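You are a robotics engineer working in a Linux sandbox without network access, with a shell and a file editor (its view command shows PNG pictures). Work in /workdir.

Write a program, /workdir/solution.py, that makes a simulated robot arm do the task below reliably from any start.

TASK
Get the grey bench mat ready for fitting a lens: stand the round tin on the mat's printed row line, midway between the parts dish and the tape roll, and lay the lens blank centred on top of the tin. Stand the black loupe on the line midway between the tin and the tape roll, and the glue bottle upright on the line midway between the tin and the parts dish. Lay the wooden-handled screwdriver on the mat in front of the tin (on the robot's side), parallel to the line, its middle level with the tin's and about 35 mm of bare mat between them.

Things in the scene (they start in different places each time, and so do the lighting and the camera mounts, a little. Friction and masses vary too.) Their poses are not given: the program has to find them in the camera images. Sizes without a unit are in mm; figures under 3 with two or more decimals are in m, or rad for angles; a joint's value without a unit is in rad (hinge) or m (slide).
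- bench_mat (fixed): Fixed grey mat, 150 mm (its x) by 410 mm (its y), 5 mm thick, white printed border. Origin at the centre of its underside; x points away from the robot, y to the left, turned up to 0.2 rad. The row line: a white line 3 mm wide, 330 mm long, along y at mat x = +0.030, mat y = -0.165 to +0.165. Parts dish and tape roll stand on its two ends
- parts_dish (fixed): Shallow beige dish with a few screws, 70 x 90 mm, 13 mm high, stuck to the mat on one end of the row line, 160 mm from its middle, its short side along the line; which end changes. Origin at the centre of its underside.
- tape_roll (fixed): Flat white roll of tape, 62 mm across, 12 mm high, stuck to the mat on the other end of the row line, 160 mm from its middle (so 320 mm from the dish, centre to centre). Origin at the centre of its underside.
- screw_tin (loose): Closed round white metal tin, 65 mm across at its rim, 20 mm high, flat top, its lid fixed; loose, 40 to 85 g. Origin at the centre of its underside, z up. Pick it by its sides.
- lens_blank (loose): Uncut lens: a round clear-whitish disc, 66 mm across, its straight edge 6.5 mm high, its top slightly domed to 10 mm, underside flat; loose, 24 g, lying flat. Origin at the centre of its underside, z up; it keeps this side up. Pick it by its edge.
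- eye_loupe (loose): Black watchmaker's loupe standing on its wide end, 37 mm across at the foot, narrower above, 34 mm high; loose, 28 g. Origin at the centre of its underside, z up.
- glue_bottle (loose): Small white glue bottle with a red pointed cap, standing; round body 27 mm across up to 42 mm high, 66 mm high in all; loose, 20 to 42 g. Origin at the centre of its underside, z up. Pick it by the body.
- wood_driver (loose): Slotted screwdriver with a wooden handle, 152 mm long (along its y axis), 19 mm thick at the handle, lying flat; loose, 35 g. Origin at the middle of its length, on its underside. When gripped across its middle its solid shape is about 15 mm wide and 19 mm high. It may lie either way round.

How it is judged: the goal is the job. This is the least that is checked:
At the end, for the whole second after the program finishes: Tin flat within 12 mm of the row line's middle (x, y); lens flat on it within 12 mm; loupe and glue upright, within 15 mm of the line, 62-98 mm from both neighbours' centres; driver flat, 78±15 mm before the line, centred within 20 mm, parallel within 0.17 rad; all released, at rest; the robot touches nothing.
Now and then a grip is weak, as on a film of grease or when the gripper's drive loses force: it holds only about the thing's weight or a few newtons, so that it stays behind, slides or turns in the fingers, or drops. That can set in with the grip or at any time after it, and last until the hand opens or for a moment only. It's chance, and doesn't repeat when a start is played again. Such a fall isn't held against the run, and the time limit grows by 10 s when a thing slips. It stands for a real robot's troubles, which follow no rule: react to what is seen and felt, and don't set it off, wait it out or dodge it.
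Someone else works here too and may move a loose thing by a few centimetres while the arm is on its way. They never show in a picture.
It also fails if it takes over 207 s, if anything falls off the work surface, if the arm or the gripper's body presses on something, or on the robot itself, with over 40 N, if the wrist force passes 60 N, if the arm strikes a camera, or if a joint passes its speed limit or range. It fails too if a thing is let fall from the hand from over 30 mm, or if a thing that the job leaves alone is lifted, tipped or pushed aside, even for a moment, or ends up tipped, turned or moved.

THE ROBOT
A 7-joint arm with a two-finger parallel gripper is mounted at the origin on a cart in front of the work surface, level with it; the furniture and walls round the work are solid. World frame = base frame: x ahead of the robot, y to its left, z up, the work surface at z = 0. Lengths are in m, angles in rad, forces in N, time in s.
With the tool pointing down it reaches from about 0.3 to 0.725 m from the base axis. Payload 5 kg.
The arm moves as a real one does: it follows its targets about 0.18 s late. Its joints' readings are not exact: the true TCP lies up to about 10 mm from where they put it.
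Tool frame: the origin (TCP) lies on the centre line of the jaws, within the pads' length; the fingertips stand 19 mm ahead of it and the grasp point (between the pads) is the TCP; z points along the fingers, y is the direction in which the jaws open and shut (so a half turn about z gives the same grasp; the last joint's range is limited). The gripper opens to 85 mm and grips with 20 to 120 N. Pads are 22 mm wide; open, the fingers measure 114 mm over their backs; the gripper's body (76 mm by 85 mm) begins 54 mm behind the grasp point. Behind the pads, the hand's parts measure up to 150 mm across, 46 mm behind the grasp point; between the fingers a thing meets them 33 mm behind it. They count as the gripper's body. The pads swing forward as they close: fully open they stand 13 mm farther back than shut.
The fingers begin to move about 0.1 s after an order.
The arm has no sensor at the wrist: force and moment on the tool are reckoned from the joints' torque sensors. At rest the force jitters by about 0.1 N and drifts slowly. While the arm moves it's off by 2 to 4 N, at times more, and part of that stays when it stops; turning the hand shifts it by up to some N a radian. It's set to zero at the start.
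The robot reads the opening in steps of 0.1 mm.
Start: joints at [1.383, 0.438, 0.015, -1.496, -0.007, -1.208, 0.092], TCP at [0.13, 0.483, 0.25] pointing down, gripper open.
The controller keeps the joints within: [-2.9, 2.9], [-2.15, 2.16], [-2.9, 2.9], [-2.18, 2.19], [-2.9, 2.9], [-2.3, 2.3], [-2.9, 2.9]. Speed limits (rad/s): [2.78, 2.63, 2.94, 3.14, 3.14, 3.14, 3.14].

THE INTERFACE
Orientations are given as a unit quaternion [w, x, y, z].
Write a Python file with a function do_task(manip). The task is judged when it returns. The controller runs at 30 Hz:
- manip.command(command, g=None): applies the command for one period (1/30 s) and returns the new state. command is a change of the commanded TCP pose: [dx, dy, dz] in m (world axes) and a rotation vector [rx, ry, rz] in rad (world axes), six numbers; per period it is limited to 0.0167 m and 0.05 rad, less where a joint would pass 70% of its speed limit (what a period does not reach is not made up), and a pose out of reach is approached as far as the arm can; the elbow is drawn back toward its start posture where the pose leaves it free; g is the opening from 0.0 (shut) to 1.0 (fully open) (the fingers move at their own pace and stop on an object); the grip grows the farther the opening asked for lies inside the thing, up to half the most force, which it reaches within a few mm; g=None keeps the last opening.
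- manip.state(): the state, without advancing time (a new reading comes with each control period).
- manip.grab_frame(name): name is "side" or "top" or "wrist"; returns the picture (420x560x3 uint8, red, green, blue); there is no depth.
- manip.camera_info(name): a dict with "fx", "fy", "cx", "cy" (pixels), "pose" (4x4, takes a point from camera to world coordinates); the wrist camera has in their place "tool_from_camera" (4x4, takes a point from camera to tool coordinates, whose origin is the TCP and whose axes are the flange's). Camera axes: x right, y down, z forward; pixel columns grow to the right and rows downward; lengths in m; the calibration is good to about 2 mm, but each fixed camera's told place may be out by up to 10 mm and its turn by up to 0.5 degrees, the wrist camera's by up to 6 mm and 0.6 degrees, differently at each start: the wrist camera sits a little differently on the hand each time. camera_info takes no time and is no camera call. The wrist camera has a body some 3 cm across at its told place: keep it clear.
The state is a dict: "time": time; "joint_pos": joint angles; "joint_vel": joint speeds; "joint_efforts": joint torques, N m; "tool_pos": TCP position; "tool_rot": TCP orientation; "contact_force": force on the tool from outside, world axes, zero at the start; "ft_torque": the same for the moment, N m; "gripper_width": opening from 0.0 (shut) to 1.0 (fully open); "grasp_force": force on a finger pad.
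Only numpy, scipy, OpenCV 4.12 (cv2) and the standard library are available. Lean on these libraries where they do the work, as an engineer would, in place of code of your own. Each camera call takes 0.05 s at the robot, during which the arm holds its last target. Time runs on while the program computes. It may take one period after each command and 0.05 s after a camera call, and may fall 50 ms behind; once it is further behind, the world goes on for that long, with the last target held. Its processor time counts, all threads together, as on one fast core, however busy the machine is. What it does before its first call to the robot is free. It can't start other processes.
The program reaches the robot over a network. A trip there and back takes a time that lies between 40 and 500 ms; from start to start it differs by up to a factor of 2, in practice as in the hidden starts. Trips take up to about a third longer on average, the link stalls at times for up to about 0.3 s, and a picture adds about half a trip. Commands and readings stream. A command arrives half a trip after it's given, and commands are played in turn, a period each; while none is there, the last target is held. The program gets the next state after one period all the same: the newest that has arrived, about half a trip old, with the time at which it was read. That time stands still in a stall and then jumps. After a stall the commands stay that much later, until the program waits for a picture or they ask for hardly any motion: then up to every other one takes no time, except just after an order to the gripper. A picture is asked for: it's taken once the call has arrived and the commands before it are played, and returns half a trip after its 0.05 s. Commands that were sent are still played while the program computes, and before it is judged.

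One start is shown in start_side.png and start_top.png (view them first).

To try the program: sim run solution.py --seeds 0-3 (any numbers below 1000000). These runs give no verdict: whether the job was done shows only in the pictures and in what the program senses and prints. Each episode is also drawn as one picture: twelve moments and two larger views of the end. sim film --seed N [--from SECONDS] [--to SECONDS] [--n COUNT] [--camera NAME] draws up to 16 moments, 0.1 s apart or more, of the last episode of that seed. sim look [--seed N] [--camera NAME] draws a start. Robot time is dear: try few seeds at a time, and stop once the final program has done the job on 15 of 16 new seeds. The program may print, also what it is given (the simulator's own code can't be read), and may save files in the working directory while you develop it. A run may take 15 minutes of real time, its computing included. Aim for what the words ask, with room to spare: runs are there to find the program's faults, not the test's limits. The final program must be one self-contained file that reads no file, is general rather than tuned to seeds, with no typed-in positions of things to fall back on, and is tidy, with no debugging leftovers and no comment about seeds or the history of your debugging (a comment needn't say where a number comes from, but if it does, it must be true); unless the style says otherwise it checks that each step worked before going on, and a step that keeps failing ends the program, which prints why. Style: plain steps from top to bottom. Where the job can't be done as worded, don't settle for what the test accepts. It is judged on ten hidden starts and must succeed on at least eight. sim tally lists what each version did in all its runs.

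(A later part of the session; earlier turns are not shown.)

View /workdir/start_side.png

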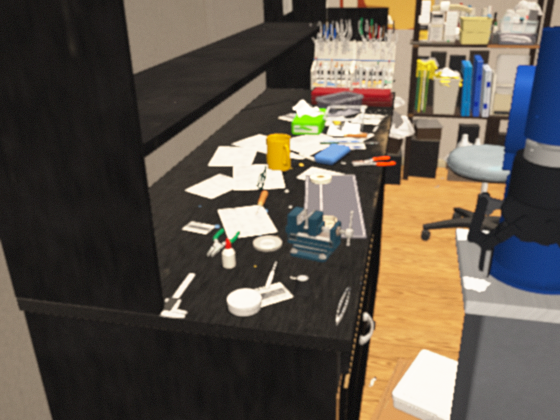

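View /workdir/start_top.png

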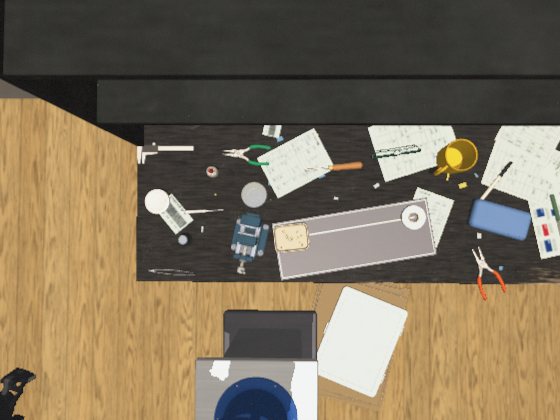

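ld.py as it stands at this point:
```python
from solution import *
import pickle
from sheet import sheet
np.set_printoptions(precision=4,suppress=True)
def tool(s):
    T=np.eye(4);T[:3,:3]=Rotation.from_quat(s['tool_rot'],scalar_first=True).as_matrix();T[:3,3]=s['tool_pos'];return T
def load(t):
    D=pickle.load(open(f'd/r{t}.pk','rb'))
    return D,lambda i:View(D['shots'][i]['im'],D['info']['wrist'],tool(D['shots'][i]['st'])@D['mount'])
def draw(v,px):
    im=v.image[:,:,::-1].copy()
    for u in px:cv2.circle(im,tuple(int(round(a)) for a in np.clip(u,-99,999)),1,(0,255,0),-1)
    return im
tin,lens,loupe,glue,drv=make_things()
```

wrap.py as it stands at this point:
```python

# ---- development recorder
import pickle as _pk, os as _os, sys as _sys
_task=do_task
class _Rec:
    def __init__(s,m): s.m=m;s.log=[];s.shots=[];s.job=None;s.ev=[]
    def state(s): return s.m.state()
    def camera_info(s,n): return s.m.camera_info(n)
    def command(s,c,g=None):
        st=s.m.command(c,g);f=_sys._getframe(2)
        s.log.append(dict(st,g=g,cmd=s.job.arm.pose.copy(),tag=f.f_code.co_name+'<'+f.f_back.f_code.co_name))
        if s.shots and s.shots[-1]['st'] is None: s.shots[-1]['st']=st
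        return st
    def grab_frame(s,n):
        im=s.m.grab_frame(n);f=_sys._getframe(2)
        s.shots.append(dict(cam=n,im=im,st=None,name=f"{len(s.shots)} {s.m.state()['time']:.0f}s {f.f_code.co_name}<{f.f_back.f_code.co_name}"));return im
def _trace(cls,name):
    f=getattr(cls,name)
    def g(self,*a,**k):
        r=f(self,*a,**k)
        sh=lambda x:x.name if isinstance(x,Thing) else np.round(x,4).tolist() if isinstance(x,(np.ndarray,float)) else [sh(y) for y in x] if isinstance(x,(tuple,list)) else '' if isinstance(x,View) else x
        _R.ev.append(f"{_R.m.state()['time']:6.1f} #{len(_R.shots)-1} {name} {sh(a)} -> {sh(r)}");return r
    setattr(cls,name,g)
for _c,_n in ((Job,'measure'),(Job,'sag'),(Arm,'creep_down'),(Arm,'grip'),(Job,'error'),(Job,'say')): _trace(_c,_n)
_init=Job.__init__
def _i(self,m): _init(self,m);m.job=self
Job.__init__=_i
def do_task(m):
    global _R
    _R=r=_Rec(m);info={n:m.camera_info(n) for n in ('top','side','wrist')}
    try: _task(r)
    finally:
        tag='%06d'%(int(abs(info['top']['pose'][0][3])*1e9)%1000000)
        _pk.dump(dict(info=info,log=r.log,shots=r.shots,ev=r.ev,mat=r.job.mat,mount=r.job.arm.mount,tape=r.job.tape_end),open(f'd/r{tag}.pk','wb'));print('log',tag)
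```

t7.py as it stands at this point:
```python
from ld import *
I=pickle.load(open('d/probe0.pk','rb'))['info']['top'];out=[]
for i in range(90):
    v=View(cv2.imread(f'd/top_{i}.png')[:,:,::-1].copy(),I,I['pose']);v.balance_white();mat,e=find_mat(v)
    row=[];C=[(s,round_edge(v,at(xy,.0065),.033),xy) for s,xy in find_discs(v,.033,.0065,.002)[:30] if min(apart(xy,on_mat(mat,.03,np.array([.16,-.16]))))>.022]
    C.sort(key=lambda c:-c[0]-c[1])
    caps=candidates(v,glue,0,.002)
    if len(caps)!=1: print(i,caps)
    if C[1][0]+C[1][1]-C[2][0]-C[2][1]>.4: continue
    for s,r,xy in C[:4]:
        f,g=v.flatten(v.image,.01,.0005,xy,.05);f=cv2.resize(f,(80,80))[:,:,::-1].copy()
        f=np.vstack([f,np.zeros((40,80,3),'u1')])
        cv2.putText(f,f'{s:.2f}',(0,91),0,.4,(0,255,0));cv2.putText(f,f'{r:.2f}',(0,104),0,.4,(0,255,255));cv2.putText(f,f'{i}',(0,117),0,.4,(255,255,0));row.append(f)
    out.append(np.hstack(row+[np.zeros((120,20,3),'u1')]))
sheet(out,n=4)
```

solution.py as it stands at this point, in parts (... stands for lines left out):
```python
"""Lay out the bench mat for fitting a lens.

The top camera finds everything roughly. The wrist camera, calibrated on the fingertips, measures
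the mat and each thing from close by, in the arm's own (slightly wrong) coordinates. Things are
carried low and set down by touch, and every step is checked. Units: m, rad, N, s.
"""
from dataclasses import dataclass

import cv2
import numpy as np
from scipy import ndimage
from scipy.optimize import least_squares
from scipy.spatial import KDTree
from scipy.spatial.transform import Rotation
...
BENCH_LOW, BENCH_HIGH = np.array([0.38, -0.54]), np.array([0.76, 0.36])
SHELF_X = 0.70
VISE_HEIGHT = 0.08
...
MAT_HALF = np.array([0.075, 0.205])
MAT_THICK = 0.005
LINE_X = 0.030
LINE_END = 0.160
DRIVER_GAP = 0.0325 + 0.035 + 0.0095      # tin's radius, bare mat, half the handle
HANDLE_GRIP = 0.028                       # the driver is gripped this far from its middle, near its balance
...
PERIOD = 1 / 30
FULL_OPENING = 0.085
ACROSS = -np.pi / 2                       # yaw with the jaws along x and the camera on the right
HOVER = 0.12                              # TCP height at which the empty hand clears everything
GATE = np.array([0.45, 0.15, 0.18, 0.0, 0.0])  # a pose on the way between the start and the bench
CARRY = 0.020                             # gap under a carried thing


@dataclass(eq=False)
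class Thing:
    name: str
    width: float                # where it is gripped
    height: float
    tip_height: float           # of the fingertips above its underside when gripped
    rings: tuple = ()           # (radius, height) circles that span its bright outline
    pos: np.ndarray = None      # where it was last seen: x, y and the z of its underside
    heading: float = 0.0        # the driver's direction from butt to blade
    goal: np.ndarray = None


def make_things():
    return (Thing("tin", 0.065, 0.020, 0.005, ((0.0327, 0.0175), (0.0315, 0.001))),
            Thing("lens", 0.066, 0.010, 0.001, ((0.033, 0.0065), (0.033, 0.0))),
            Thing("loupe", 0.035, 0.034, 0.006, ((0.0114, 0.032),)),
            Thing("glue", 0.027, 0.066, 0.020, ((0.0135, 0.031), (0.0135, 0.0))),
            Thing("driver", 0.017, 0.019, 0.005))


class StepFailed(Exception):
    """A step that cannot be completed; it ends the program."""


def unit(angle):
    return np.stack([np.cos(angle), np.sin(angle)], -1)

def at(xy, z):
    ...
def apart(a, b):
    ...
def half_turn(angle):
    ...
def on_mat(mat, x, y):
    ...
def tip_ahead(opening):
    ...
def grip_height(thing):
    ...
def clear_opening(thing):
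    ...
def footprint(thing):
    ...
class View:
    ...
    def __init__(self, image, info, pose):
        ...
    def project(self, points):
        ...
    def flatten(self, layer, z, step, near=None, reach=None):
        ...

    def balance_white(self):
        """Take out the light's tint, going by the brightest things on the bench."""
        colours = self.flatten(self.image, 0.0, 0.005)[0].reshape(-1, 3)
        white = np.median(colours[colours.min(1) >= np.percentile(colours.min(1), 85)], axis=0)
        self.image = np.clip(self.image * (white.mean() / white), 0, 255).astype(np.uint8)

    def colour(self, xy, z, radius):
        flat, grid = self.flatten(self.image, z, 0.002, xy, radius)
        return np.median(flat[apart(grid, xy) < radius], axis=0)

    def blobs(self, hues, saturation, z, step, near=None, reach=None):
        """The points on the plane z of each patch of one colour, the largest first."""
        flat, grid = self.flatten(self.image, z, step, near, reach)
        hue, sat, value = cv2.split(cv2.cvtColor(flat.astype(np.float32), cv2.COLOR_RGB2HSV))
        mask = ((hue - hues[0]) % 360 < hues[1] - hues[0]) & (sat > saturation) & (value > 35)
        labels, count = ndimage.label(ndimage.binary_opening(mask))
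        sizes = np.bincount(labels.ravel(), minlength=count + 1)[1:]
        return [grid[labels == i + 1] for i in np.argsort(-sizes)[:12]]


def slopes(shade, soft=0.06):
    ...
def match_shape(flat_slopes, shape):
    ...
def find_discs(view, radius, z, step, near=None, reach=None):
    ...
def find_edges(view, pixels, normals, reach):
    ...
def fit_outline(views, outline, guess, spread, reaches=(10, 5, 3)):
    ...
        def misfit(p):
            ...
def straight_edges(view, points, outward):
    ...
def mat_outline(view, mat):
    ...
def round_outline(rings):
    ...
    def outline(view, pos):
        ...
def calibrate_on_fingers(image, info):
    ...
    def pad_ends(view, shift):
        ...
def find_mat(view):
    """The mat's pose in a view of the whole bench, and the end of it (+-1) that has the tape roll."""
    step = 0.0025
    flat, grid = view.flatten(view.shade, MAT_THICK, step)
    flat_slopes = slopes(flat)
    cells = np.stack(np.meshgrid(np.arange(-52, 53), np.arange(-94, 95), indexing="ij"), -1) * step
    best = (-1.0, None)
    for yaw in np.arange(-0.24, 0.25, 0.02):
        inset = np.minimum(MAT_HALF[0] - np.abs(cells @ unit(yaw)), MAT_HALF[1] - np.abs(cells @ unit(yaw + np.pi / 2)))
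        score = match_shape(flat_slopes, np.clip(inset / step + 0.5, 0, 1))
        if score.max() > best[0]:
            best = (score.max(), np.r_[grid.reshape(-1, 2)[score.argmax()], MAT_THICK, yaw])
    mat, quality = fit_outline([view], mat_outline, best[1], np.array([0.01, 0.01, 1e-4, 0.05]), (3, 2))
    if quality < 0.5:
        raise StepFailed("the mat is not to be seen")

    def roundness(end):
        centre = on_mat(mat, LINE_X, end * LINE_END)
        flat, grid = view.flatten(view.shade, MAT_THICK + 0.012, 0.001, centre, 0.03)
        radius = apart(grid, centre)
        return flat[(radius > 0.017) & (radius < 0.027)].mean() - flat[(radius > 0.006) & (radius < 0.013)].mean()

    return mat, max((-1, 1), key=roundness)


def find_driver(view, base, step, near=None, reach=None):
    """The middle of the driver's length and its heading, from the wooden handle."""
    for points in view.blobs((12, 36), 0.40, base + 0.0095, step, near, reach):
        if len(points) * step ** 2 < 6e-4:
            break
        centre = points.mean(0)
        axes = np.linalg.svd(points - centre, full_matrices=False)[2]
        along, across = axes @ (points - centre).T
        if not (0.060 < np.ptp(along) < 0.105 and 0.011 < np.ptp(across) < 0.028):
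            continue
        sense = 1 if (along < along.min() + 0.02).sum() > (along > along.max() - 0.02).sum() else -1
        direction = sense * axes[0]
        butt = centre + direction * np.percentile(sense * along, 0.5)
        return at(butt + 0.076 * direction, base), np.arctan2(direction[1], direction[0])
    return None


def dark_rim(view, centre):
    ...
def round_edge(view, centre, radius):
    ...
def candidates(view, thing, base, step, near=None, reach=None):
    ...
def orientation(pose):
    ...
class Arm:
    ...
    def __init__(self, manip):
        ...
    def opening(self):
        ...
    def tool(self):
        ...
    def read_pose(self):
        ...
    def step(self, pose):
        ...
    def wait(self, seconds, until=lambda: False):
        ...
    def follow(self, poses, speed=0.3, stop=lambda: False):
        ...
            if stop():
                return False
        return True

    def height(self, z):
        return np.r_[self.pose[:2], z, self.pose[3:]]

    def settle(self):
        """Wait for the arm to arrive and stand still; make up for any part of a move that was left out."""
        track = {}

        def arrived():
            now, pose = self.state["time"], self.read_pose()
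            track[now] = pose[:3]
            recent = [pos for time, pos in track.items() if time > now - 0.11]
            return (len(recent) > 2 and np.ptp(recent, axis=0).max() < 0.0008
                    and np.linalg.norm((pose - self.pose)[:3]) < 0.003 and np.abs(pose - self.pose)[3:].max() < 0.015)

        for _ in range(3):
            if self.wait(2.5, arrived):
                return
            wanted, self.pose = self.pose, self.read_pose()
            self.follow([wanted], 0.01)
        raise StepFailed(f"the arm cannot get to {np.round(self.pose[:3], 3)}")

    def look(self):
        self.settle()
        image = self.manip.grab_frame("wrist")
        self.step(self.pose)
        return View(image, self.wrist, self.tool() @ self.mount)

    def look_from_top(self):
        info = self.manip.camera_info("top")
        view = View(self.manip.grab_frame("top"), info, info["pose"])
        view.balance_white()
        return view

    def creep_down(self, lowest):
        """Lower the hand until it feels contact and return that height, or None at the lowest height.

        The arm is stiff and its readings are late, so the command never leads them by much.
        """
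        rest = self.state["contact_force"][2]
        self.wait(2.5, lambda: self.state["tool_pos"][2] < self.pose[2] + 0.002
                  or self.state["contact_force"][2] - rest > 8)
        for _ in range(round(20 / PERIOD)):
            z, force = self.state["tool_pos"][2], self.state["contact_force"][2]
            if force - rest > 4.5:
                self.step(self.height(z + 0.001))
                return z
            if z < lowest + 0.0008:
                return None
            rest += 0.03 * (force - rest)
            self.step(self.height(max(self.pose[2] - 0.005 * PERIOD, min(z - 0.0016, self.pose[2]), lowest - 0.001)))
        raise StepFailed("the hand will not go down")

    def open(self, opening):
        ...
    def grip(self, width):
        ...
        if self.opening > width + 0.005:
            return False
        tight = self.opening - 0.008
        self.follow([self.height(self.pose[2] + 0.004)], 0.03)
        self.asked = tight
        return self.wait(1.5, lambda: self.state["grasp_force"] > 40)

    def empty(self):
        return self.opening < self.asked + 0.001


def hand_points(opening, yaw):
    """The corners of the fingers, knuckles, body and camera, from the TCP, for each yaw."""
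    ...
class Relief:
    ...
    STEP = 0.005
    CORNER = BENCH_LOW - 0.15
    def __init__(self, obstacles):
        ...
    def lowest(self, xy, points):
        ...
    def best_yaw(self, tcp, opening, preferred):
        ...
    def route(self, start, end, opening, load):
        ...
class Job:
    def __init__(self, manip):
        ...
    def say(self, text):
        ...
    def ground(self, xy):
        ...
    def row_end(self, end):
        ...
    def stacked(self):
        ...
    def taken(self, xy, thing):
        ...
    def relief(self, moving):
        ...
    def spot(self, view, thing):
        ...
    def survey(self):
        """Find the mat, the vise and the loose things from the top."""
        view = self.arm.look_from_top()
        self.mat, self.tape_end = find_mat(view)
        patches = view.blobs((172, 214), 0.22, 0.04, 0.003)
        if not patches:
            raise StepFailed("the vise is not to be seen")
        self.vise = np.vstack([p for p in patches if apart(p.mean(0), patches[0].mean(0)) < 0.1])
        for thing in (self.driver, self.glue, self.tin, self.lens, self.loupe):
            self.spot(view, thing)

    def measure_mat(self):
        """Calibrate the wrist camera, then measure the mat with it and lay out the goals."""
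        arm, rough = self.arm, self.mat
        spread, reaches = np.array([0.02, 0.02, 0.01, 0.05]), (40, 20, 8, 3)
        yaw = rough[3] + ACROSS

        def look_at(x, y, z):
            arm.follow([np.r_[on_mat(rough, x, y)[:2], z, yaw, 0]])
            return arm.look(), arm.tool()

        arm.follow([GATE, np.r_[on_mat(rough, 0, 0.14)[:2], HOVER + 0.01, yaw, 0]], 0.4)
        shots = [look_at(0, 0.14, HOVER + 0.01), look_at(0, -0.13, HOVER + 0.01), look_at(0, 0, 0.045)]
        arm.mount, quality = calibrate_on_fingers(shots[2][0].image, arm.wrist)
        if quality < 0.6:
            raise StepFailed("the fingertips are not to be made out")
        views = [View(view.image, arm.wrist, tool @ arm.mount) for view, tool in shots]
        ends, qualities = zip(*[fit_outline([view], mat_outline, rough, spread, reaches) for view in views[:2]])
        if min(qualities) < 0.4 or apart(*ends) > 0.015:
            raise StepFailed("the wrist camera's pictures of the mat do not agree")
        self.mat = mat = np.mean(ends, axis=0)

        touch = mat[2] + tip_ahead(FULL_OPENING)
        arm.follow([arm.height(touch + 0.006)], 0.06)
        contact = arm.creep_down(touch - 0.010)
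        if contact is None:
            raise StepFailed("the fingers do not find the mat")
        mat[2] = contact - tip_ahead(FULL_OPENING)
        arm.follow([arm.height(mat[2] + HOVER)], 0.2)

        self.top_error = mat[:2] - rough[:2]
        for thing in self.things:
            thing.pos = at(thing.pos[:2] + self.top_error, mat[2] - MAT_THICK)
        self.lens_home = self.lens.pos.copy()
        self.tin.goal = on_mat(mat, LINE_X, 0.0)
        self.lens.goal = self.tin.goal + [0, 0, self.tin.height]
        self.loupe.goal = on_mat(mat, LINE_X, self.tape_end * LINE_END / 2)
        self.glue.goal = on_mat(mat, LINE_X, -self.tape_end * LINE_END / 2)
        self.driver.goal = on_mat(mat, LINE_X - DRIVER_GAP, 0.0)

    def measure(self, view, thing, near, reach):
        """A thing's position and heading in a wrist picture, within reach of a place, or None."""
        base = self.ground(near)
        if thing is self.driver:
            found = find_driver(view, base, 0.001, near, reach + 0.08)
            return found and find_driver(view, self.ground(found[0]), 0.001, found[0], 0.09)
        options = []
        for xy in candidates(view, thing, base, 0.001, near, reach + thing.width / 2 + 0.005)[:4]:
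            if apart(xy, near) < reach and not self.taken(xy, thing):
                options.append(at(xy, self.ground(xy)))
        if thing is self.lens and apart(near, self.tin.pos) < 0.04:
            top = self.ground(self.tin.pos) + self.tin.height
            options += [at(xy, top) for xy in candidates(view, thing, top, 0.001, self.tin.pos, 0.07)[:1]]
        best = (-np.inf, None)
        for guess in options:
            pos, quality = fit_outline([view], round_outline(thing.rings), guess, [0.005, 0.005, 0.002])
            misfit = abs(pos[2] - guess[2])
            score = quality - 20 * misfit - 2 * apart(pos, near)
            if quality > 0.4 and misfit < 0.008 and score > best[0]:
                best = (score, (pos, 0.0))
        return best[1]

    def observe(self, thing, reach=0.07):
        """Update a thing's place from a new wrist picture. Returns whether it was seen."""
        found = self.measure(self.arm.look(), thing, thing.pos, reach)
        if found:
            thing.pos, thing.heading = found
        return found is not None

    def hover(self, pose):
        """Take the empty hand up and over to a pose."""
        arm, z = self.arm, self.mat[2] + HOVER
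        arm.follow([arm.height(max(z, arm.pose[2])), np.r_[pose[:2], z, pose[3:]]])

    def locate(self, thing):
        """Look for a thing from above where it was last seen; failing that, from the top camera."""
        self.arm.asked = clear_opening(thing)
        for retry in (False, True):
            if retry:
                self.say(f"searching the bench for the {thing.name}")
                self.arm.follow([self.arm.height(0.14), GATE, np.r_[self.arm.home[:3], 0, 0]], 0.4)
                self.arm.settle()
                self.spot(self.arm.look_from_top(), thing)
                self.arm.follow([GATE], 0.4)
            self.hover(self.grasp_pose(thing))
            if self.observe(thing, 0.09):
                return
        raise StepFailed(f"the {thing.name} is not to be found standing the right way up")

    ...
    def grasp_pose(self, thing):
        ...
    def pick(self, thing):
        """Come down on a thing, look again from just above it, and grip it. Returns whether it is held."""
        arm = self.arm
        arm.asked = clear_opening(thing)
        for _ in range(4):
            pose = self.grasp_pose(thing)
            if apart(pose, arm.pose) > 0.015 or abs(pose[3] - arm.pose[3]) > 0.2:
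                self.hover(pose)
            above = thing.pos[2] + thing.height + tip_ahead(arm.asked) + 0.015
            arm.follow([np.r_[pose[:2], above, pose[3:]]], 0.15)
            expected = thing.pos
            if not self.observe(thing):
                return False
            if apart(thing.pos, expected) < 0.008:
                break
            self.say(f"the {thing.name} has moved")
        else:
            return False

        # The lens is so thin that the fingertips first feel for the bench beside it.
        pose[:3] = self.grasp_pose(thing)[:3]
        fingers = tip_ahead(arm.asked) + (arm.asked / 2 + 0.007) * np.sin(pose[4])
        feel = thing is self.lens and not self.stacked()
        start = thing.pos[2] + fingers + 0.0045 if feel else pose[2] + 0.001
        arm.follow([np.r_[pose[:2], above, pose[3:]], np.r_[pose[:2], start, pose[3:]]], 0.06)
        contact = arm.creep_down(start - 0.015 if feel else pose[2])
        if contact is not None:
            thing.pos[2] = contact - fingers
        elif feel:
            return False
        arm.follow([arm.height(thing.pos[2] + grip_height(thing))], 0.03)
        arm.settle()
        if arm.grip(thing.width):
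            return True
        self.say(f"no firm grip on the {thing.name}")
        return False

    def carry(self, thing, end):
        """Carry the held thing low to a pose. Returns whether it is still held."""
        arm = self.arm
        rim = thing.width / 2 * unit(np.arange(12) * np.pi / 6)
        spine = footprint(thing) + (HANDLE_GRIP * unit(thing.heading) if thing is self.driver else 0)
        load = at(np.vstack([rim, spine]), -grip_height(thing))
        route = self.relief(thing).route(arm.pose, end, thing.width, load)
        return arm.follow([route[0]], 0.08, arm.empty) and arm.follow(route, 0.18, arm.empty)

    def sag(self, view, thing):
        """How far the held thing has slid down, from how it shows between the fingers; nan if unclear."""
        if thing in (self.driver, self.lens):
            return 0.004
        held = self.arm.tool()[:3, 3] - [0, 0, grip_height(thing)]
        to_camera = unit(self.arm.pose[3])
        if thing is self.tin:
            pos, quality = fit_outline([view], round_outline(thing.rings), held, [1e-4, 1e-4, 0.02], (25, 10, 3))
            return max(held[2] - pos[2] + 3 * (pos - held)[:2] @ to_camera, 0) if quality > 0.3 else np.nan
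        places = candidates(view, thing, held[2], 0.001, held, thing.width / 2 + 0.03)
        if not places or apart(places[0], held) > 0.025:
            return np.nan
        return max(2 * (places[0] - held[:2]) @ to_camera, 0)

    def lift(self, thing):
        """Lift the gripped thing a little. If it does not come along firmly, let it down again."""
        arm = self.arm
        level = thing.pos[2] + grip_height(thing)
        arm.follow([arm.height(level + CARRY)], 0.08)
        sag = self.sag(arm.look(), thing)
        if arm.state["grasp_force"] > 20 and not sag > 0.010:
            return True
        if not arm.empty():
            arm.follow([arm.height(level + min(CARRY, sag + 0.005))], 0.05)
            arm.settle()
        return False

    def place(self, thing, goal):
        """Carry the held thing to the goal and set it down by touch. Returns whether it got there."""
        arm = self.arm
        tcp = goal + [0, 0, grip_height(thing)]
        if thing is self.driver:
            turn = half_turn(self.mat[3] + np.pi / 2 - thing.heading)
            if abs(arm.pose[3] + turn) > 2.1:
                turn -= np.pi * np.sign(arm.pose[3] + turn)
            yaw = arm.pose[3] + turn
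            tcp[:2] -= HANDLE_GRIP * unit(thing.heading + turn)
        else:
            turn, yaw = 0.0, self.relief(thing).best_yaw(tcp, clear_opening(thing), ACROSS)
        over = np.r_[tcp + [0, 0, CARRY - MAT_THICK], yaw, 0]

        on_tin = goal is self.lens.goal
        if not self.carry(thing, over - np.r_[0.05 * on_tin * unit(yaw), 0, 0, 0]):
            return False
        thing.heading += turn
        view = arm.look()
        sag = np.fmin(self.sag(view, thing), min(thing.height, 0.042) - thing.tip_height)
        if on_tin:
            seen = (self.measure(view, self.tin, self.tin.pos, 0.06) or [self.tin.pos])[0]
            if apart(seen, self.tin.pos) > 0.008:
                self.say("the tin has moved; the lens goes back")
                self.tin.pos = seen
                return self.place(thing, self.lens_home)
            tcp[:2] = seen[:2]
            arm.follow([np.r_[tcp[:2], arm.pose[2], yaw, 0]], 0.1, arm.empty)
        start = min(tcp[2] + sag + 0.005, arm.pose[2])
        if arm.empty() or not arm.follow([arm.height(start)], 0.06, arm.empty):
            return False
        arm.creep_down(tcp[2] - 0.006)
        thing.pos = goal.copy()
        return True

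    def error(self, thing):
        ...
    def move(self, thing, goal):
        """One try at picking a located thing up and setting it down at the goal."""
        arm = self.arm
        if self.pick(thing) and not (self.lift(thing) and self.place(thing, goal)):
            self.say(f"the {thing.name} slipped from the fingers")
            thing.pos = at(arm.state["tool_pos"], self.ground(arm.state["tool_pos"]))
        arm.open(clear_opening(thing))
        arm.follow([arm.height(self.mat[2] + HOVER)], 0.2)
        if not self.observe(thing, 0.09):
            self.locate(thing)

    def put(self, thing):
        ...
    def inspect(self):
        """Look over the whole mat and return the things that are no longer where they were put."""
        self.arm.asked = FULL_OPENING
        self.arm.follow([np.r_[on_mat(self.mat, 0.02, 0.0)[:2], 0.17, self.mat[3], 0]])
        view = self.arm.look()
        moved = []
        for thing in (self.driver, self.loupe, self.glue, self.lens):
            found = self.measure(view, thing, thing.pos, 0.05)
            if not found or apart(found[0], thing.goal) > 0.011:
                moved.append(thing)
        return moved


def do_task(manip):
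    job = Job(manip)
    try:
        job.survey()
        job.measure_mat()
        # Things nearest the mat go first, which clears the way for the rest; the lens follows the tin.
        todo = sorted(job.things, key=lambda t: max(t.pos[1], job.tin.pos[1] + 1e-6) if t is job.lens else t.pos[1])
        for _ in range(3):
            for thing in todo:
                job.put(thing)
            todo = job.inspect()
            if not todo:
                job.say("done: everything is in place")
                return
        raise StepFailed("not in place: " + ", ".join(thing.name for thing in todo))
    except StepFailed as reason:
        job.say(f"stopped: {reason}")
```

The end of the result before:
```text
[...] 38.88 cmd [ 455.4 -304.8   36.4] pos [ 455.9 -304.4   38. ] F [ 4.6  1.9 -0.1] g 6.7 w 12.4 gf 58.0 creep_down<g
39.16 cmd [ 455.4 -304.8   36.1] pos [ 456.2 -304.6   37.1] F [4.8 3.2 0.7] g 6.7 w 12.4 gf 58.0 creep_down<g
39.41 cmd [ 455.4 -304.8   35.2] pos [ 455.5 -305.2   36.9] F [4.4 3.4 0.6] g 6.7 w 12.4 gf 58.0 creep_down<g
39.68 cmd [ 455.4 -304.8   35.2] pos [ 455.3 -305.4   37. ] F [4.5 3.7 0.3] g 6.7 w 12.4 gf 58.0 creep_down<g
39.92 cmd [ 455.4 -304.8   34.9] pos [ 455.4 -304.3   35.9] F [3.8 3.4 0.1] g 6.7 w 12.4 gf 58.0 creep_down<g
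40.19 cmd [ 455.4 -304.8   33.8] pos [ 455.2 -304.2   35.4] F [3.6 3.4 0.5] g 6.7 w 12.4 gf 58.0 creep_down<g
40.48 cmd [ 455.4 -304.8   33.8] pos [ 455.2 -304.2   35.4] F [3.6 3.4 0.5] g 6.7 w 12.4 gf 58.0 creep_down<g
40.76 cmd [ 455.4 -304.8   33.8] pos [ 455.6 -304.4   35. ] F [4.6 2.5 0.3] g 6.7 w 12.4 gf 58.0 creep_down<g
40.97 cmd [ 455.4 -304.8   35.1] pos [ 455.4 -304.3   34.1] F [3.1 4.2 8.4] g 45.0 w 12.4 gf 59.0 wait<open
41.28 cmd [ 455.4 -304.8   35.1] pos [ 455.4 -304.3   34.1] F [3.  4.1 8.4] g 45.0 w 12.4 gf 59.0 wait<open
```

```bash
cd /workdir; python3 - <<'E'
from ld import *
np.set_printoptions(linewidth=200,precision=4)
D,V=load('184368')
for a,b in ((104,110.2),(114.6,117)):
  for l in [l for l in D['log'] if a<l['time']<b][::5]:
    print(f"{l['time']:.2f} {l['cmd'][2]*1e3:.1f} {l['tool_pos'][2]*1e3:.1f}",l['joint_pos'],l['joint_efforts'].round(1))
E
```

```text
104.01 12.5 14.1 [ 0.1973  1.0337  0.1614 -1.1079 -0.1639 -1.0128  1.9387] [ 13.6 -47.9 -22.6   4.2   3.    3.4  -0.9]
104.17 12.5 14.1 [ 0.1973  1.0337  0.1612 -1.1079 -0.1639 -1.0128  1.9387] [ 13.9 -49.3 -22.7   4.8   3.7   3.4  -0.9]
104.33 12.4 14.0 [ 0.1973  1.0337  0.1611 -1.1079 -0.1627 -1.0128  1.9387] [ 14.6 -43.4 -22.9   4.9   2.2   4.1  -0.9]
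104.50 12.4 14.0 [ 0.1973  1.0338  0.1608 -1.1079 -0.1627 -1.0106  1.9387] [ 16.1 -35.8 -22.5   5.    2.1   3.2  -0.9]
104.62 11.9 13.1 [ 0.1973  1.0352  0.1607 -1.1079 -0.1627 -1.0105  1.9387] [ 17.3 -45.4 -22.2   5.2   2.    3.2  -0.9]
104.83 13.8 12.8 [ 0.1973  1.0357  0.1606 -1.1078 -0.1627 -1.0103  1.9387] [ 18.1 -43.9 -22.6   5.5   1.9   3.   -0.9]
104.99 14.8 12.8 [ 0.1973  1.0357  0.1606 -1.1078 -0.1627 -1.0102  1.9387] [ 18.5 -43.7 -23.    5.7   2.    3.1  -0.9]
105.17 18.3 12.8 [ 0.1973  1.0357  0.1606 -1.1078 -0.1627 -1.0103  1.9387] [ 18.8 -37.2 -23.5   5.6   2.1   3.7  -1. ]
105.33 20.2 12.8 [ 0.1973  1.0357  0.1606 -1.1078 -0.1627 -1.0102  1.9387] [ 18.7 -49.  -23.5   6.1   2.2   3.1  -1. ]
105.50 20.2 12.8 [ 0.1973  1.0357  0.1606 -1.1078 -0.1627 -1.0102  1.9387] [ 18.6 -67.7 -23.3   7.2   2.8   0.2  -1. ]
105.67 20.2 12.8 [ 0.1973  1.0357  0.1606 -1.1078 -0.1627 -1.0102  1.9387] [  18.1 -102.9  -22.5    9.2    3.6   -4.3   -1.2]
105.84 20.2 12.8 [ 0.1973  1.0357  0.1606 -1.1078 -0.1622 -1.0102  1.9387] [  17.9 -122.   -21.9   10.8    3.6   -7.8   -1.4]
105.96 20.2 12.8 [ 0.1973  1.0357  0.1606 -1.1077 -0.1623 -1.0106  1.9387] [  18.1 -125.2  -21.7   11.3    3.8   -8.2   -1.3]
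106.17 20.2 12.8 [ 0.1973  1.0357  0.1606 -1.1077 -0.1623 -1.0106  1.938 ] [  18.3 -125.9  -21.9   11.4    3.9   -8.6   -1.1]
106.33 20.2 12.8 [ 0.1973  1.0357  0.1606 -1.1077 -0.1623 -1.0106  1.938 ] [  18.3 -125.8  -22.    11.5    4.    -8.7   -1.1]
106.50 20.2 12.8 [ 0.1973  1.0357  0.1606 -1.1077 -0.1623 -1.0106  1.938 ] [  18.4 -125.7  -22.1   11.5    4.    -8.6   -1.1]
106.66 20.2 12.8 [ 0.1973  1.0357  0.1606 -1.1077 -0.1623 -1.0106  1.938 ] [  18.5 -125.7  -22.3   11.6    4.1   -8.7   -1.2]
106.83 20.2 12.8 [ 0.1973  1.0357  0.1606 -1.1077 -0.1623 -1.0106  1.938 ] [  18.5 -125.7  -22.3   11.6    4.1   -8.6   -1.2]
107.01 20.2 12.8 [ 0.1973  1.0357  0.1606 -1.1077 -0.1623 -1.0106  1.938 ] [  18.7 -125.6  -22.5   11.7    4.2   -8.6   -1.2]
107.13 20.2 12.8 [ 0.1973  1.0357  0.1606 -1.1077 -0.1623 -1.0106  1.938 ] [  18.7 -125.6  -22.5   11.7    4.1   -8.6   -1.2]
107.31 20.2 12.8 [ 0.1973  1.0357  0.1606 -1.1077 -0.1623 -1.0106  1.938 ] [  18.8 -125.5  -22.7   11.8    4.2   -8.6   -1.2]
107.47 20.2 12.8 [ 0.1973  1.0357  0.1606 -1.1077 -0.1623 -1.0106  1.9381] [  18.8 -125.5  -22.7   11.8    4.3   -8.7   -1.3]
107.67 20.2 12.8 [ 0.1973  1.0357  0.1606 -1.1077 -0.1623 -1.0106  1.938 ] [  18.9 -125.5  -22.8   11.8    4.3   -8.6   -1.2]
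107.84 20.2 12.8 [ 0.1973  1.0357  0.1606 -1.1077 -0.1623 -1.0106  1.938 ] [  18.9 -125.4  -22.9   11.9    4.3   -8.7   -1.2]
108.01 12.8 12.8 [ 0.1973  1.0357  0.1606 -1.1077 -0.1623 -1.0106  1.938 ] [  19.  -125.4  -23.    11.9    4.3   -8.7   -1.3]
108.17 13.3 12.8 [ 0.1973  1.0357  0.1606 -1.1077 -0.1623 -1.0106  1.938 ] [  19.1 -125.4  -22.9   11.9    4.3   -8.6   -1.2]
108.32 14.5 12.8 [ 0.1973  1.0357  0.1606 -1.1077 -0.1623 -1.0106  1.9381] [  19.2 -125.4  -23.1   11.9    4.3   -8.7   -1.3]
108.50 16.1 12.8 [ 0.1973  1.0357  0.1606 -1.1077 -0.1623 -1.0106  1.938 ] [  19.1 -125.9  -23.1   12.     4.4   -8.7   -1.3]
108.55 17.8 12.8 [ 0.1973  1.0357  0.1606 -1.1077 -0.1623 -1.0106  1.9381] [  19.1 -126.9  -23.1   12.     4.3   -8.9   -1.2]
108.79 19.2 16.2 [ 0.1973  1.0303  0.1606 -1.1079 -0.1602 -1.0197  1.9371] [  20.5 -129.   -23.9   17.4    2.5   -6.6   -1. ]
109.00 20.0 21.7 [ 0.1983  1.022   0.1606 -1.1079 -0.1602 -1.0244  1.9371] [  15.1 -115.7  -24.    23.8    3.2   -6.6   -1.2]
109.17 20.2 22.5 [ 0.1984  1.0208  0.1606 -1.1079 -0.1602 -1.0266  1.9363] [  14.4 -127.5  -23.7   29.7    4.1   -6.3   -1. ]
109.33 20.2 24.2 [ 0.1984  1.0188  0.1606 -1.1064 -0.159  -1.029   1.9363] [  11.7 -126.7  -24.2   27.5    2.6   -6.4   -1.1]
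109.50 20.2 26.6 [ 0.1984  1.0157  0.1606 -1.1054 -0.159  -1.0315  1.9363] [   8.7 -122.7  -24.5   27.5    2.7   -6.7   -1.2]
109.67 20.2 27.7 [ 0.1984  1.014   0.1606 -1.1052 -0.159  -1.0333  1.9363] [   6.3 -123.4  -24.3   27.5    3.    -6.7   -1.3]
109.83 20.2 28.2 [ 0.1984  1.0134  0.1606 -1.105  -0.159  -1.034   1.9355] [   3.7 -123.1  -24.1   27.3    3.1   -6.7   -1.1]
109.96 20.2 28.2 [ 0.1984  1.0134  0.1606 -1.105  -0.159  -1.0341  1.9355] [   1.6 -123.6  -24.    27.4    3.3   -6.8   -1. ]
110.17 20.2 28.2 [ 0.1984  1.0134  0.1606 -1.105  -0.159  -1.0342  1.9355] [  -1.9 -123.6  -23.9   27.3    3.6   -6.8   -0.8]
114.63 20.2 20.6 [ 0.1968  1.0242  0.1589 -1.107  -0.1601 -1.0212  1.9363] [-23.1 -35.   -7.8   2.3  -5.9   3.7   0.3]
114.81 20.3 20.7 [ 0.1968  1.0242  0.1588 -1.1069 -0.1601 -1.0212  1.9363] [-23.4 -33.5  -6.2   2.   -5.8   3.6   0.3]
114.97 22.2 20.8 [ 0.1968  1.0241  0.1588 -1.1068 -0.1601 -1.0213  1.9363] [-23.4 -33.5  -6.4   2.1  -5.9   3.6   0.3]
115.13 24.2 20.8 [ 0.1968  1.024   0.1588 -1.1068 -0.1601 -1.0213  1.9363] [-23.6 -33.6  -6.4   2.2  -6.    3.7   0.2]
115.30 24.2 20.9 [ 0.1968  1.0239  0.1588 -1.1067 -0.1601 -1.0214  1.9363] [-23.8 -34.3  -6.7   2.3  -6.    3.6   0.3]
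115.46 24.2 20.9 [ 0.1969  1.0239  0.1588 -1.1067 -0.1601 -1.0214  1.9363] [-24.  -49.1  -6.3   3.2  -5.8   2.1   0.2]
115.64 24.2 20.9 [ 0.1969  1.0239  0.1588 -1.1067 -0.1601 -1.0214  1.9363] [-24.4 -72.   -5.5   4.8  -5.2  -1.4   0.1]
115.79 24.2 21.0 [ 0.1969  1.0238  0.1588 -1.1066 -0.1601 -1.0215  1.9363] [-24.7 -75.   -5.6   5.1  -5.2  -2.6  -0. ]
115.97 26.9 21.0 [ 0.1969  1.0238  0.1588 -1.1066 -0.1601 -1.0215  1.9363] [-24.9 -75.5  -5.6   5.1  -5.3  -2.8   0. ]
116.14 36.1 21.0 [ 0.1969  1.0238  0.1588 -1.1066 -0.1601 -1.0215  1.9363] [-24.9 -75.5  -5.6   5.1  -5.2  -2.9  -0. ]
116.31 40.2 21.0 [ 0.1969  1.0238  0.1588 -1.1066 -0.1601 -1.0215  1.9363] [-25.  -75.8  -5.4   5.2  -5.2  -2.9   0.1]
116.46 40.2 21.0 [ 0.1969  1.0238  0.1588 -1.1066 -0.1601 -1.0215  1.9363] [-25.3 -92.9  -5.    6.3  -5.   -4.4   0. ]
116.62 40.2 22.4 [ 0.1965  1.0216  0.1589 -1.107  -0.1601 -1.0269  1.9363] [ -20.8 -136.2   -1.5   12.6   -3.3   -6.6   -0.2]
116.81 40.2 30.9 [ 0.1952  1.0087  0.1588 -1.107  -0.1601 -1.0452  1.9363] [ -18.2 -124.4    5.8   27.6   -0.1   -6.7   -1.1]
116.93 40.2 37.6 [ 0.1952  0.9994  0.1588 -1.1053 -0.1601 -1.0508  1.9354] [ -16.3 -107.4   12.1   28.1    2.5   -6.5   -1. ]
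```

```bash
cd /workdir; cat > t9.py <<'E'
from ld import *
import re,copy
out=[];caps=[]
for t in ('344887','174011','952503','737374','184368'):
    D,V=load(t);mat=D['mat'];print(t,'bench',round(mat[2]*1e3-5,1),end=' ')
    name=None
    for e in D['ev']:
        m=re.search(r"measure \['', '(\w+)'.*0.07\] -> \[\[.*, (.*)\], ",e)
        if m: name=m[1];print('|',name,'vis',round(float(m[2])*1e3,1),end=' ');n=0;i=int(re.search(r'#(\d+)',e)[1])
        if m and name=='glue': caps.append((V(i),np.array(eval(e.split('->')[1])[0])))
        m=re.search(r"creep_down \[(.*)\] -> (.*)",e)
        if m and name:
            n+=1
            if n==1 and m[2]!='None': print('touch',round(float(m[2])*1e3-5.8,1),end=' ')
            if n==2 and m[2]!='None': print('place',round((float(m[2])-float(m[1]))*1e3-6,1),end=' ')
    print()
    for i,end in ((1,1),(2,-1)):
        v=V(i);c=on_mat(mat,.03,end*.16);d=find_discs(v,.031,c[2]+.012,.001,c,.045)
        print('   end',end,[round(s,2) for s,xy in d if apart(xy,c)<.01][:1],round(round_edge(v,c+[0,0,.012],.031),2),end='')
    print()
    for l in D['log']:pass
for v,pos in caps:
    rgb=cv2.GaussianBlur(v.image.astype('f4'),(0,0),.7);v.shade=(rgb[...,0]-rgb[...,1])/(rgb[...,0]+20)
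p,q=fit_outline([v for v,_ in caps],lambda v,p:round_outline(((p[0],p[1]),(p[0],p[2]),(p[3],p[4])))(v,[b for a,b in caps if a is v][0]),[.0055,.043,.052,.002,.066],np.full(5,.005),(10,6,3,3));print(p,q)
for v,pos in caps: out.append(cv2.resize(draw(v,round_outline(((p[0],p[1]),(p[0],p[2]),(p[3],p[4])))(v,pos)[0])[180:340,150:310],None,fx=2.5,fy=2.5))
sheet(out,n=5)
for t in ('174011','952503','737374','184368'):
    L=load(t)[0]['log'];print([round(b['gripper_width']*85,1) for a,b in zip(L,L[1:]) if a['grasp_force']<1<=b['grasp_force'] and 'grip' in a['tag']])
E
python3 t9.py
```

View /workdir/m.png

```text
344887 bench 6.0 | driver vis 6.0 place 7.5 | glue vis 6.2 place 3.5 | loupe vis 3.6 | loupe vis 3.4 place -0.4 | tin vis 6.3 place 2.7 | lens vis 3.2 touch 4.7 place 4.5 
   end 1 [np.float32(0.7)] 0.98   end -1 [] 0.22
174011 bench 5.6 | driver vis 5.6 place -2.1 | loupe vis 5.5 place 0.4 | glue vis 4.8 place -1.1 | tin vis 3.8 place 0.1 | lens vis 3.5 touch 6.4 place 2.5 
   end 1 [np.float32(0.61)] 0.99   end -1 [] 0.04
952503 bench 5.9 | driver vis 5.9 place -1.3 | loupe vis 6.3 place 0.9 | tin vis 6.3 place 0.4 | lens vis 3.2 touch 5.1 place 1.9 | glue vis 4.9 place -0.5 
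   end 1 [np.float32(0.57)] 0.92   end -1 [np.float32(0.24)] 0.46
737374 bench 5.8 | driver vis 5.8 place -2.2 | tin vis 5.8 place 1.7 | lens vis 5.9 touch 6.9 place 3.1 | glue vis 2.9 place -0.8 | loupe vis 3.9 place -2.3 
   end 1 [np.float32(0.76)] 0.99   end -1 [] -0.05
184368 bench 5.9 | driver vis 5.9 place -1.0 | loupe vis 1.4 place -3.8 | tin vis 4.1 place 0.6 | lens vis 4.6 touch 7.0 place 2.3 | glue vis 4.9 place -1.1 
   end 1 [np.float32(0.63)] 0.99   end -1 [] 0.12
[0.0062 0.0399 0.0517 0.0018 0.0644] 0.7533333333333333
[15.1, 34.9, 26.4, 61.7, 64.7]
[14.5, 34.2, 61.5, 64.6, 26.4]
[14.2, 61.5, 64.8, 26.5, 34.6]
[14.8, 35.6, 61.5, 65.0, 26.5]
```

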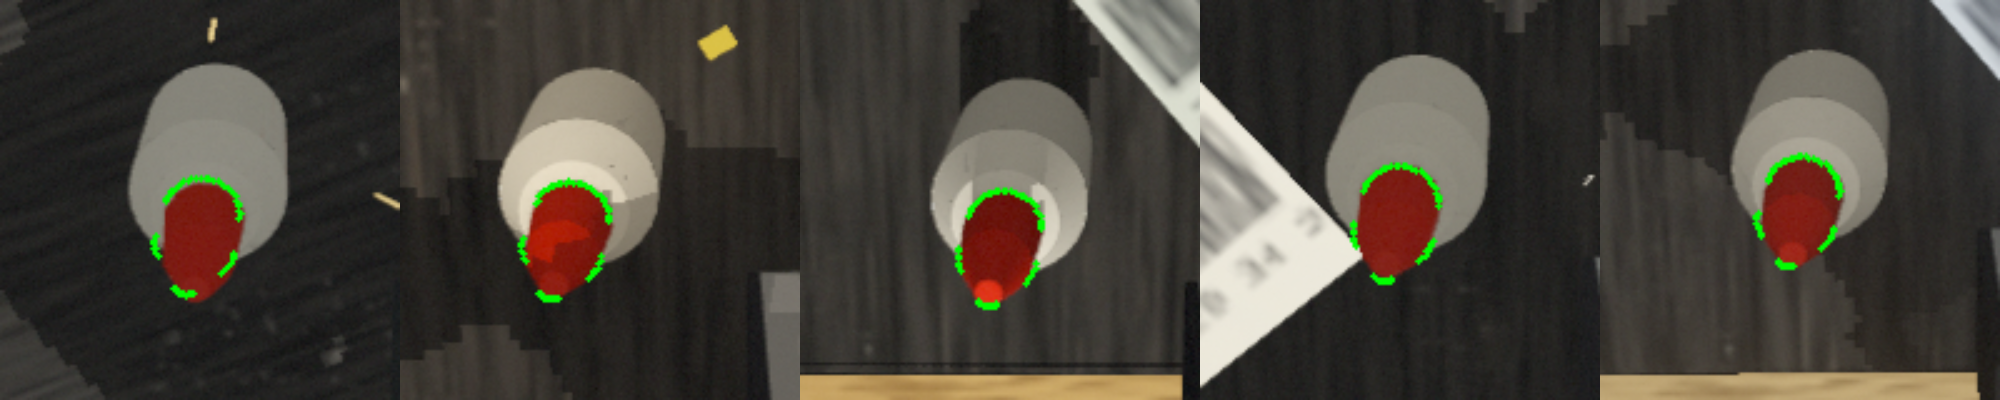

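```bash
cd /workdir; python3 - <<'E'
exec(open('ed.py').read())
between("def make_things","class StepFailed",'''def make_things():
    return (Thing("tin", 0.062, 0.020, 0.005, ((0.0327, 0.0175), (0.0315, 0.001))),
            Thing("lens", 0.0653, 0.010, 0.001, ((0.033, 0.0065), (0.033, 0.0))),
            Thing("loupe", 0.0352, 0.034, 0.005, ((0.0114, 0.031),)),
            Thing("glue", 0.0268, 0.066, 0.020, ((0.0061, 0.052), (0.0061, 0.040), (0.0018, 0.065))),
            Thing("driver", 0.0152, 0.019, 0.005))


''')
rep("width: float                # where it is gripped","width: float                # between the pads when they touch it")
rep("circles that span its bright outline","circles that span its clearest part")
rep("import dataclass\n","import dataclass\n")
rep("from dataclasses import","from copy import copy\nfrom dataclasses import")
rep('''    def colour(self''','''    def redness(self):
        """The same view with red as bright, in light and shadow alike."""
        red, green, _ = cv2.split(cv2.GaussianBlur(self.image.astype(np.float32), (0, 0), 0.7))
        view = copy(self)
        view.shade = (red - green) / (red + 20)
        return view

    def colour(self''')
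rep('''"""The mat's pose in a view of the whole bench, and the end of it (+-1) that has the tape roll."""''','''"""The mat's pose in a view of the whole bench."""''')
between("\n    def roundness(end)","def find_driver","    return mat\n\n\n")
rep("self.mat, self.tape_end = find_mat(view)","self.mat = find_mat(view)")
rep('''        self.mat = mat = np.mean(ends, axis=0)
''','''        self.mat = mat = np.mean(ends, axis=0)
        left, right = (round_edge(view, on_mat(pose, LINE_X, end * LINE_END) + [0, 0, 0.012], 0.031)
                       for view, pose, end in zip(views, ends, (1, -1)))
        if abs(left - right) < 0.1:
            raise StepFailed("the tape roll is not to be told from the dish")
        self.tape_end = 1 if left > right else -1
''')
between("        sense = 1 if (along","        direction = sense",'''
        def brass(end):
            places = centre + np.outer(end + np.sign(end) * np.arange(-0.007, 0.009, 0.001), axes[0])
            return np.sum((view.hsv(at(places, z))[:, :2] > handle_colour * [1, 0.5] + [6, 0]).all(1))

        handle_colour = np.median(view.hsv(at(points[::5], z)), axis=0)[:2]
        sense = 1 if brass(along.max()) >= brass(along.min()) else -1
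''')
rep('''    for points in view.blobs((12, 36), 0.40, base + 0.0095, step, near, reach):''','''    z = base + 0.0095
    for points in view.blobs((12, 36), 0.40, z, step, near, reach):''')
rep("from the wooden handle.","from the wooden handle and its brass ferrule.")
rep('''    def blobs(self''','''    def hsv(self, points):
        colours = cv2.remap(self.image, self.project(points)[None].astype(np.float32), None, cv2.INTER_LINEAR)
        return cv2.cvtColor(colours.astype(np.float32), cv2.COLOR_RGB2HSV)[0]

    def blobs(self''')

between("    def settle(","    def look_from_top(",'''    def settle(self):
        """Wait for the arm to stand still; make up for any part of a move that was left out."""
        track = {}

        def arrived():
            now, pose = self.state["time"], self.read_pose()
            track[now] = pose[:3]
            recent = [pos for time, pos in track.items() if time > now - 0.11]
            return len(recent) > 2 and np.ptp(recent, axis=0).max() < 0.001 and self.lag() < 0.003

        for _ in range(2):
            if self.wait(2, arrived) or self.lag() < 0.012:
                return
            wanted, self.pose = self.pose, self.read_pose()
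            self.follow([wanted], 0.05)
        raise StepFailed(f"the arm cannot get to {np.round(self.pose[:3], 3)}")

    def lag(self):
        """How far the hand is from the commanded pose; a turn counts at the camera's distance."""
        return np.linalg.norm((self.read_pose() - self.pose) * [1, 1, 1, 0.15, 0.15])

    def look(self, steady=True):
        """A wrist picture; one that need not be exact is taken without waiting for the arm to report."""
        if steady:
            self.settle()
        else:
            self.wait(0.2)
        image = self.manip.grab_frame("wrist")
        self.step(self.pose)
        return View(image, self.wrist, self.tool() @ self.mount)

''')
between("    def creep_down(","    def open(",'''    def run_up(self, z):
        """Come down to a height from well above: friction in the joints swallows short moves."""
        self.follow([self.height(max(z, self.pose[2]) + 0.018)], 0.08)
        self.follow([self.height(z)], 0.06)

    def creep_down(self, lowest, lead=0.0016):
        """Lower the hand until it feels contact and return that height, or None at the lowest height.

        The arm is stiff and its readings are late, so the command is never more than lead below them.
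        """
        rest = self.state["contact_force"][2]
        progress = (self.state["time"], np.inf)
        for _ in range(round(25 / PERIOD)):
            now, z, force = self.state["time"], self.state["tool_pos"][2], self.state["contact_force"][2]
            if force - rest > (4.5 if z < self.pose[2] + 0.003 else 8):
                self.step(self.height(z + 0.001))
                return z
            if z < lowest + 0.0015:
                return None
            rest += 0.03 * (force - rest)
            if abs(z - progress[1]) > 0.0002:
                progress = (now, z)
            elif now > progress[0] + 1.8:
                self.run_up(self.pose[2])
                progress = (self.state["time"], np.inf)
            self.step(self.height(max(self.pose[2] - 0.006 * PERIOD, min(z - lead, self.pose[2]), lowest - 0.001)))
        raise StepFailed("the hand will not go down")

''')
between("    def grip(","    def empty(",'''    def pinch(self, width):
        """Close lightly on a thing: the pads swing forward and would press it hard onto the bench."""
        self.asked = min(self.asked, width + 0.008)
        for _ in range(round(5 / PERIOD)):
            if self.state["grasp_force"] > 2:
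                self.asked = self.opening - 0.0012
                return abs(self.opening - width) < 0.005
            if self.opening < width - 0.006:
                break
            self.asked = max(self.asked - 0.025 * PERIOD, min(self.opening, width) - 0.0015)
            self.step(self.pose)
        return False

''')
rep("return self.opening < self.asked + 0.001","return self.opening < self.asked + 0.001 and self.state[\"grasp_force\"] < 10")
rep('''            pos, quality = fit_outline([view], round_outline(thing.rings), guess, [0.005, 0.005, 0.002])
''','''            pos, quality = fit_outline([edges], round_outline(thing.rings), guess, spread)
''')
rep('''        best = (-np.inf, None)
''','''        # Of the bottle only the cap stands out against the mat, and it is too small to show its distance.
        edges, spread = (view.redness(), [0.005, 0.005, 1e-5]) if thing is self.glue else (view, [0.005, 0.005, 0.002])
        best = (-np.inf, None)
''')
rep("best = (score, (pos, 0.0))","best = (score, (at(pos, guess[2]), 0.0))")
between("    def observe(","    def hover(",'''    def observe(self, thing, steady=True):
        """Update the place of a thing, and of others in plain view. Returns whether it was seen."""
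        view = self.arm.look(steady)
        found = self.measure(view, thing, thing.pos, 0.09)
        if found:
            thing.pos, thing.heading = found
        for other in (self.tin, self.lens, self.loupe, self.glue):
            in_view = np.all(np.abs(view.project(other.pos) - view.centre) < 0.8 * view.centre)
            if other is not thing and in_view and apart(other.pos, other.goal) > 0.03:
                other.pos = (self.measure(view, other, other.pos, 0.045) or [other.pos])[0]
        return found is not None

''')
rep('''            if self.observe(thing, 0.09):''','''            if self.observe(thing, steady=False) or self.observe(thing):''')
rep("if not self.observe(thing, 0.09):","if not self.observe(thing, steady=False):")
between("        # The lens is so thin","    def carry(",'''        # The lens is so thin that the fingertips first feel for the bench beside it.
        pose[:3] = self.grasp_pose(thing)[:3]
        fingers = tip_ahead(arm.asked) + (arm.asked / 2 + 0.007) * np.sin(pose[4])
        feel = thing is self.lens and not self.stacked()
        start = thing.pos[2] + fingers + 0.004 if feel else pose[2]
        arm.follow([np.r_[pose[:2], above, pose[3:]], np.r_[pose[:2], start, pose[3:]]], 0.06)
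        contact = arm.creep_down(start - 0.012 if feel else start)
        if contact is not None:
            if abs(contact - fingers - thing.pos[2]) > 0.008:
                self.say(f"the fingers met something beside the {thing.name}")
                return False
            thing.pos[2] = contact - fingers
            arm.run_up(thing.pos[2] + grip_height(thing))
            arm.settle()
        elif feel:
            return False
        if arm.pinch(thing.width):
            return True
        self.say(f"no grip on the {thing.name}")
        return False

''')
rep("            return 0.004\n","            return 0.002\n")
rep('''        sag = self.sag(arm.look(), thing)
''','''        arm.wait(2, lambda: arm.state["tool_pos"][2] > level + 0.003)
        arm.asked -= 0.007
        arm.wait(0.2)
        sag = self.sag(arm.look(steady=False), thing)
''')
rep("Lift the gripped thing a little. If it does not come along firmly, let it down again.","Lift the pinched thing a little and grip it tight. If it does not hold, let it down again.")
rep("tcp + [0, 0, CARRY - MAT_THICK]","tcp + [0, 0, CARRY]")
rep("        view = arm.look()\n        sag = np.fmin","        view = arm.look(steady=on_tin)\n        sag = np.fmin")
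rep("start = min(tcp[2] + sag + 0.005, arm.pose[2])","start = min(tcp[2] + sag + 0.0045, arm.pose[2])")
rep("arm.creep_down(tcp[2] - 0.006)","arm.creep_down(tcp[2] - 0.007, lead=0.0022)")
rep("on_mat(self.mat, 0.02, 0.0)[:2], 0.17","on_mat(self.mat, -0.015, 0.015)[:2], 0.17")
between("        todo = sorted(","    except StepFailed as reason",'''        for thing in sorted(job.things, key=lambda t: max(t.pos[1], job.tin.pos[1]) if t is job.lens else t.pos[1]):
            job.put(thing)
        for thing in job.inspect():
            job.say(f"looking at the {thing.name} again")
            job.put(thing)
        job.say("done: everything is in place")
''')
w=open('wrap.py').read().replace("(Arm,'grip')","(Arm,'pinch'),(Arm,'run_up')");open('wrap.py','w').write(w)
save()
E
sed -i 's/mat,e=find_mat/mat=find_mat/' t7.py
cat > replay.py <<'E'
from ld import *
import re,sys
class M:
    def state(s): return D['log'][0]
    def camera_info(s,n): return D['info'][n]
for t in sys.argv[1:]:
    D,V=load(t);j=Job(M());j.mat=D['mat'];T={x.name:x for x in j.things};row=[]
    for x in j.things:x.pos=np.array([2.,2,0])
    for e in D['ev']:
        m=re.search(r"#(\d+) measure (.*) -> (.*)",e)
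        if m:
            _,n,near,reach=eval(m[2]);old=eval(m[3]);new=j.measure(V(int(m[1])),T[n],np.array(near),reach)
            if new: T[n].pos=new[0]
            if not(new and old) or apart(new[0],old[0])>.0025 or abs(new[0][2]-old[0][2])>.008: print(t,m[1],n,old,new)
E
python3 replay.py 344887 174011 952503 737374 184368
```

```text
174011 29 driver [[0.4599, -0.3222, 0.0106], -1.3645] (array([ 0.4443, -0.2474,  0.0106]), np.float64(1.7757590569918085))
174011 31 driver [[0.4598, -0.3222, 0.0106], -1.3668] (array([ 0.4443, -0.2473,  0.0106]), np.float64(1.7748109672619274))
174011 33 driver [[0.4598, -0.3221, 0.0106], -1.3648] (array([ 0.4442, -0.2475,  0.0106]), np.float64(1.7762694185473957))
952503 29 glue None (array([ 0.4957, -0.3869,  0.0109]), 0.0)
952503 31 glue None (array([ 0.4958, -0.3859,  0.0109]), 0.0)
952503 33 glue None (array([ 0.498 , -0.3872,  0.0109]), 0.0)
737374 29 driver [[0.4323, -0.3856, 0.0108], -1.5333] (array([ 0.4294, -0.3082,  0.0108]), np.float64(1.6068941319477597))
737374 31 driver [[0.4324, -0.3854, 0.0108], -1.5327] (array([ 0.4294, -0.308 ,  0.0108]), np.float64(1.6084093763141212))
737374 33 driver [[0.4324, -0.3855, 0.0108], -1.5322] (array([ 0.4294, -0.3085,  0.0108]), np.float64(1.6106344815424174))
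184368 28 glue None (array([ 0.524 , -0.3684,  0.0109]), 0.0)
184368 29 glue None (array([ 0.5236, -0.3685,  0.0109]), 0.0)
184368 31 glue None (array([ 0.5243, -0.3688,  0.0109]), 0.0)
```

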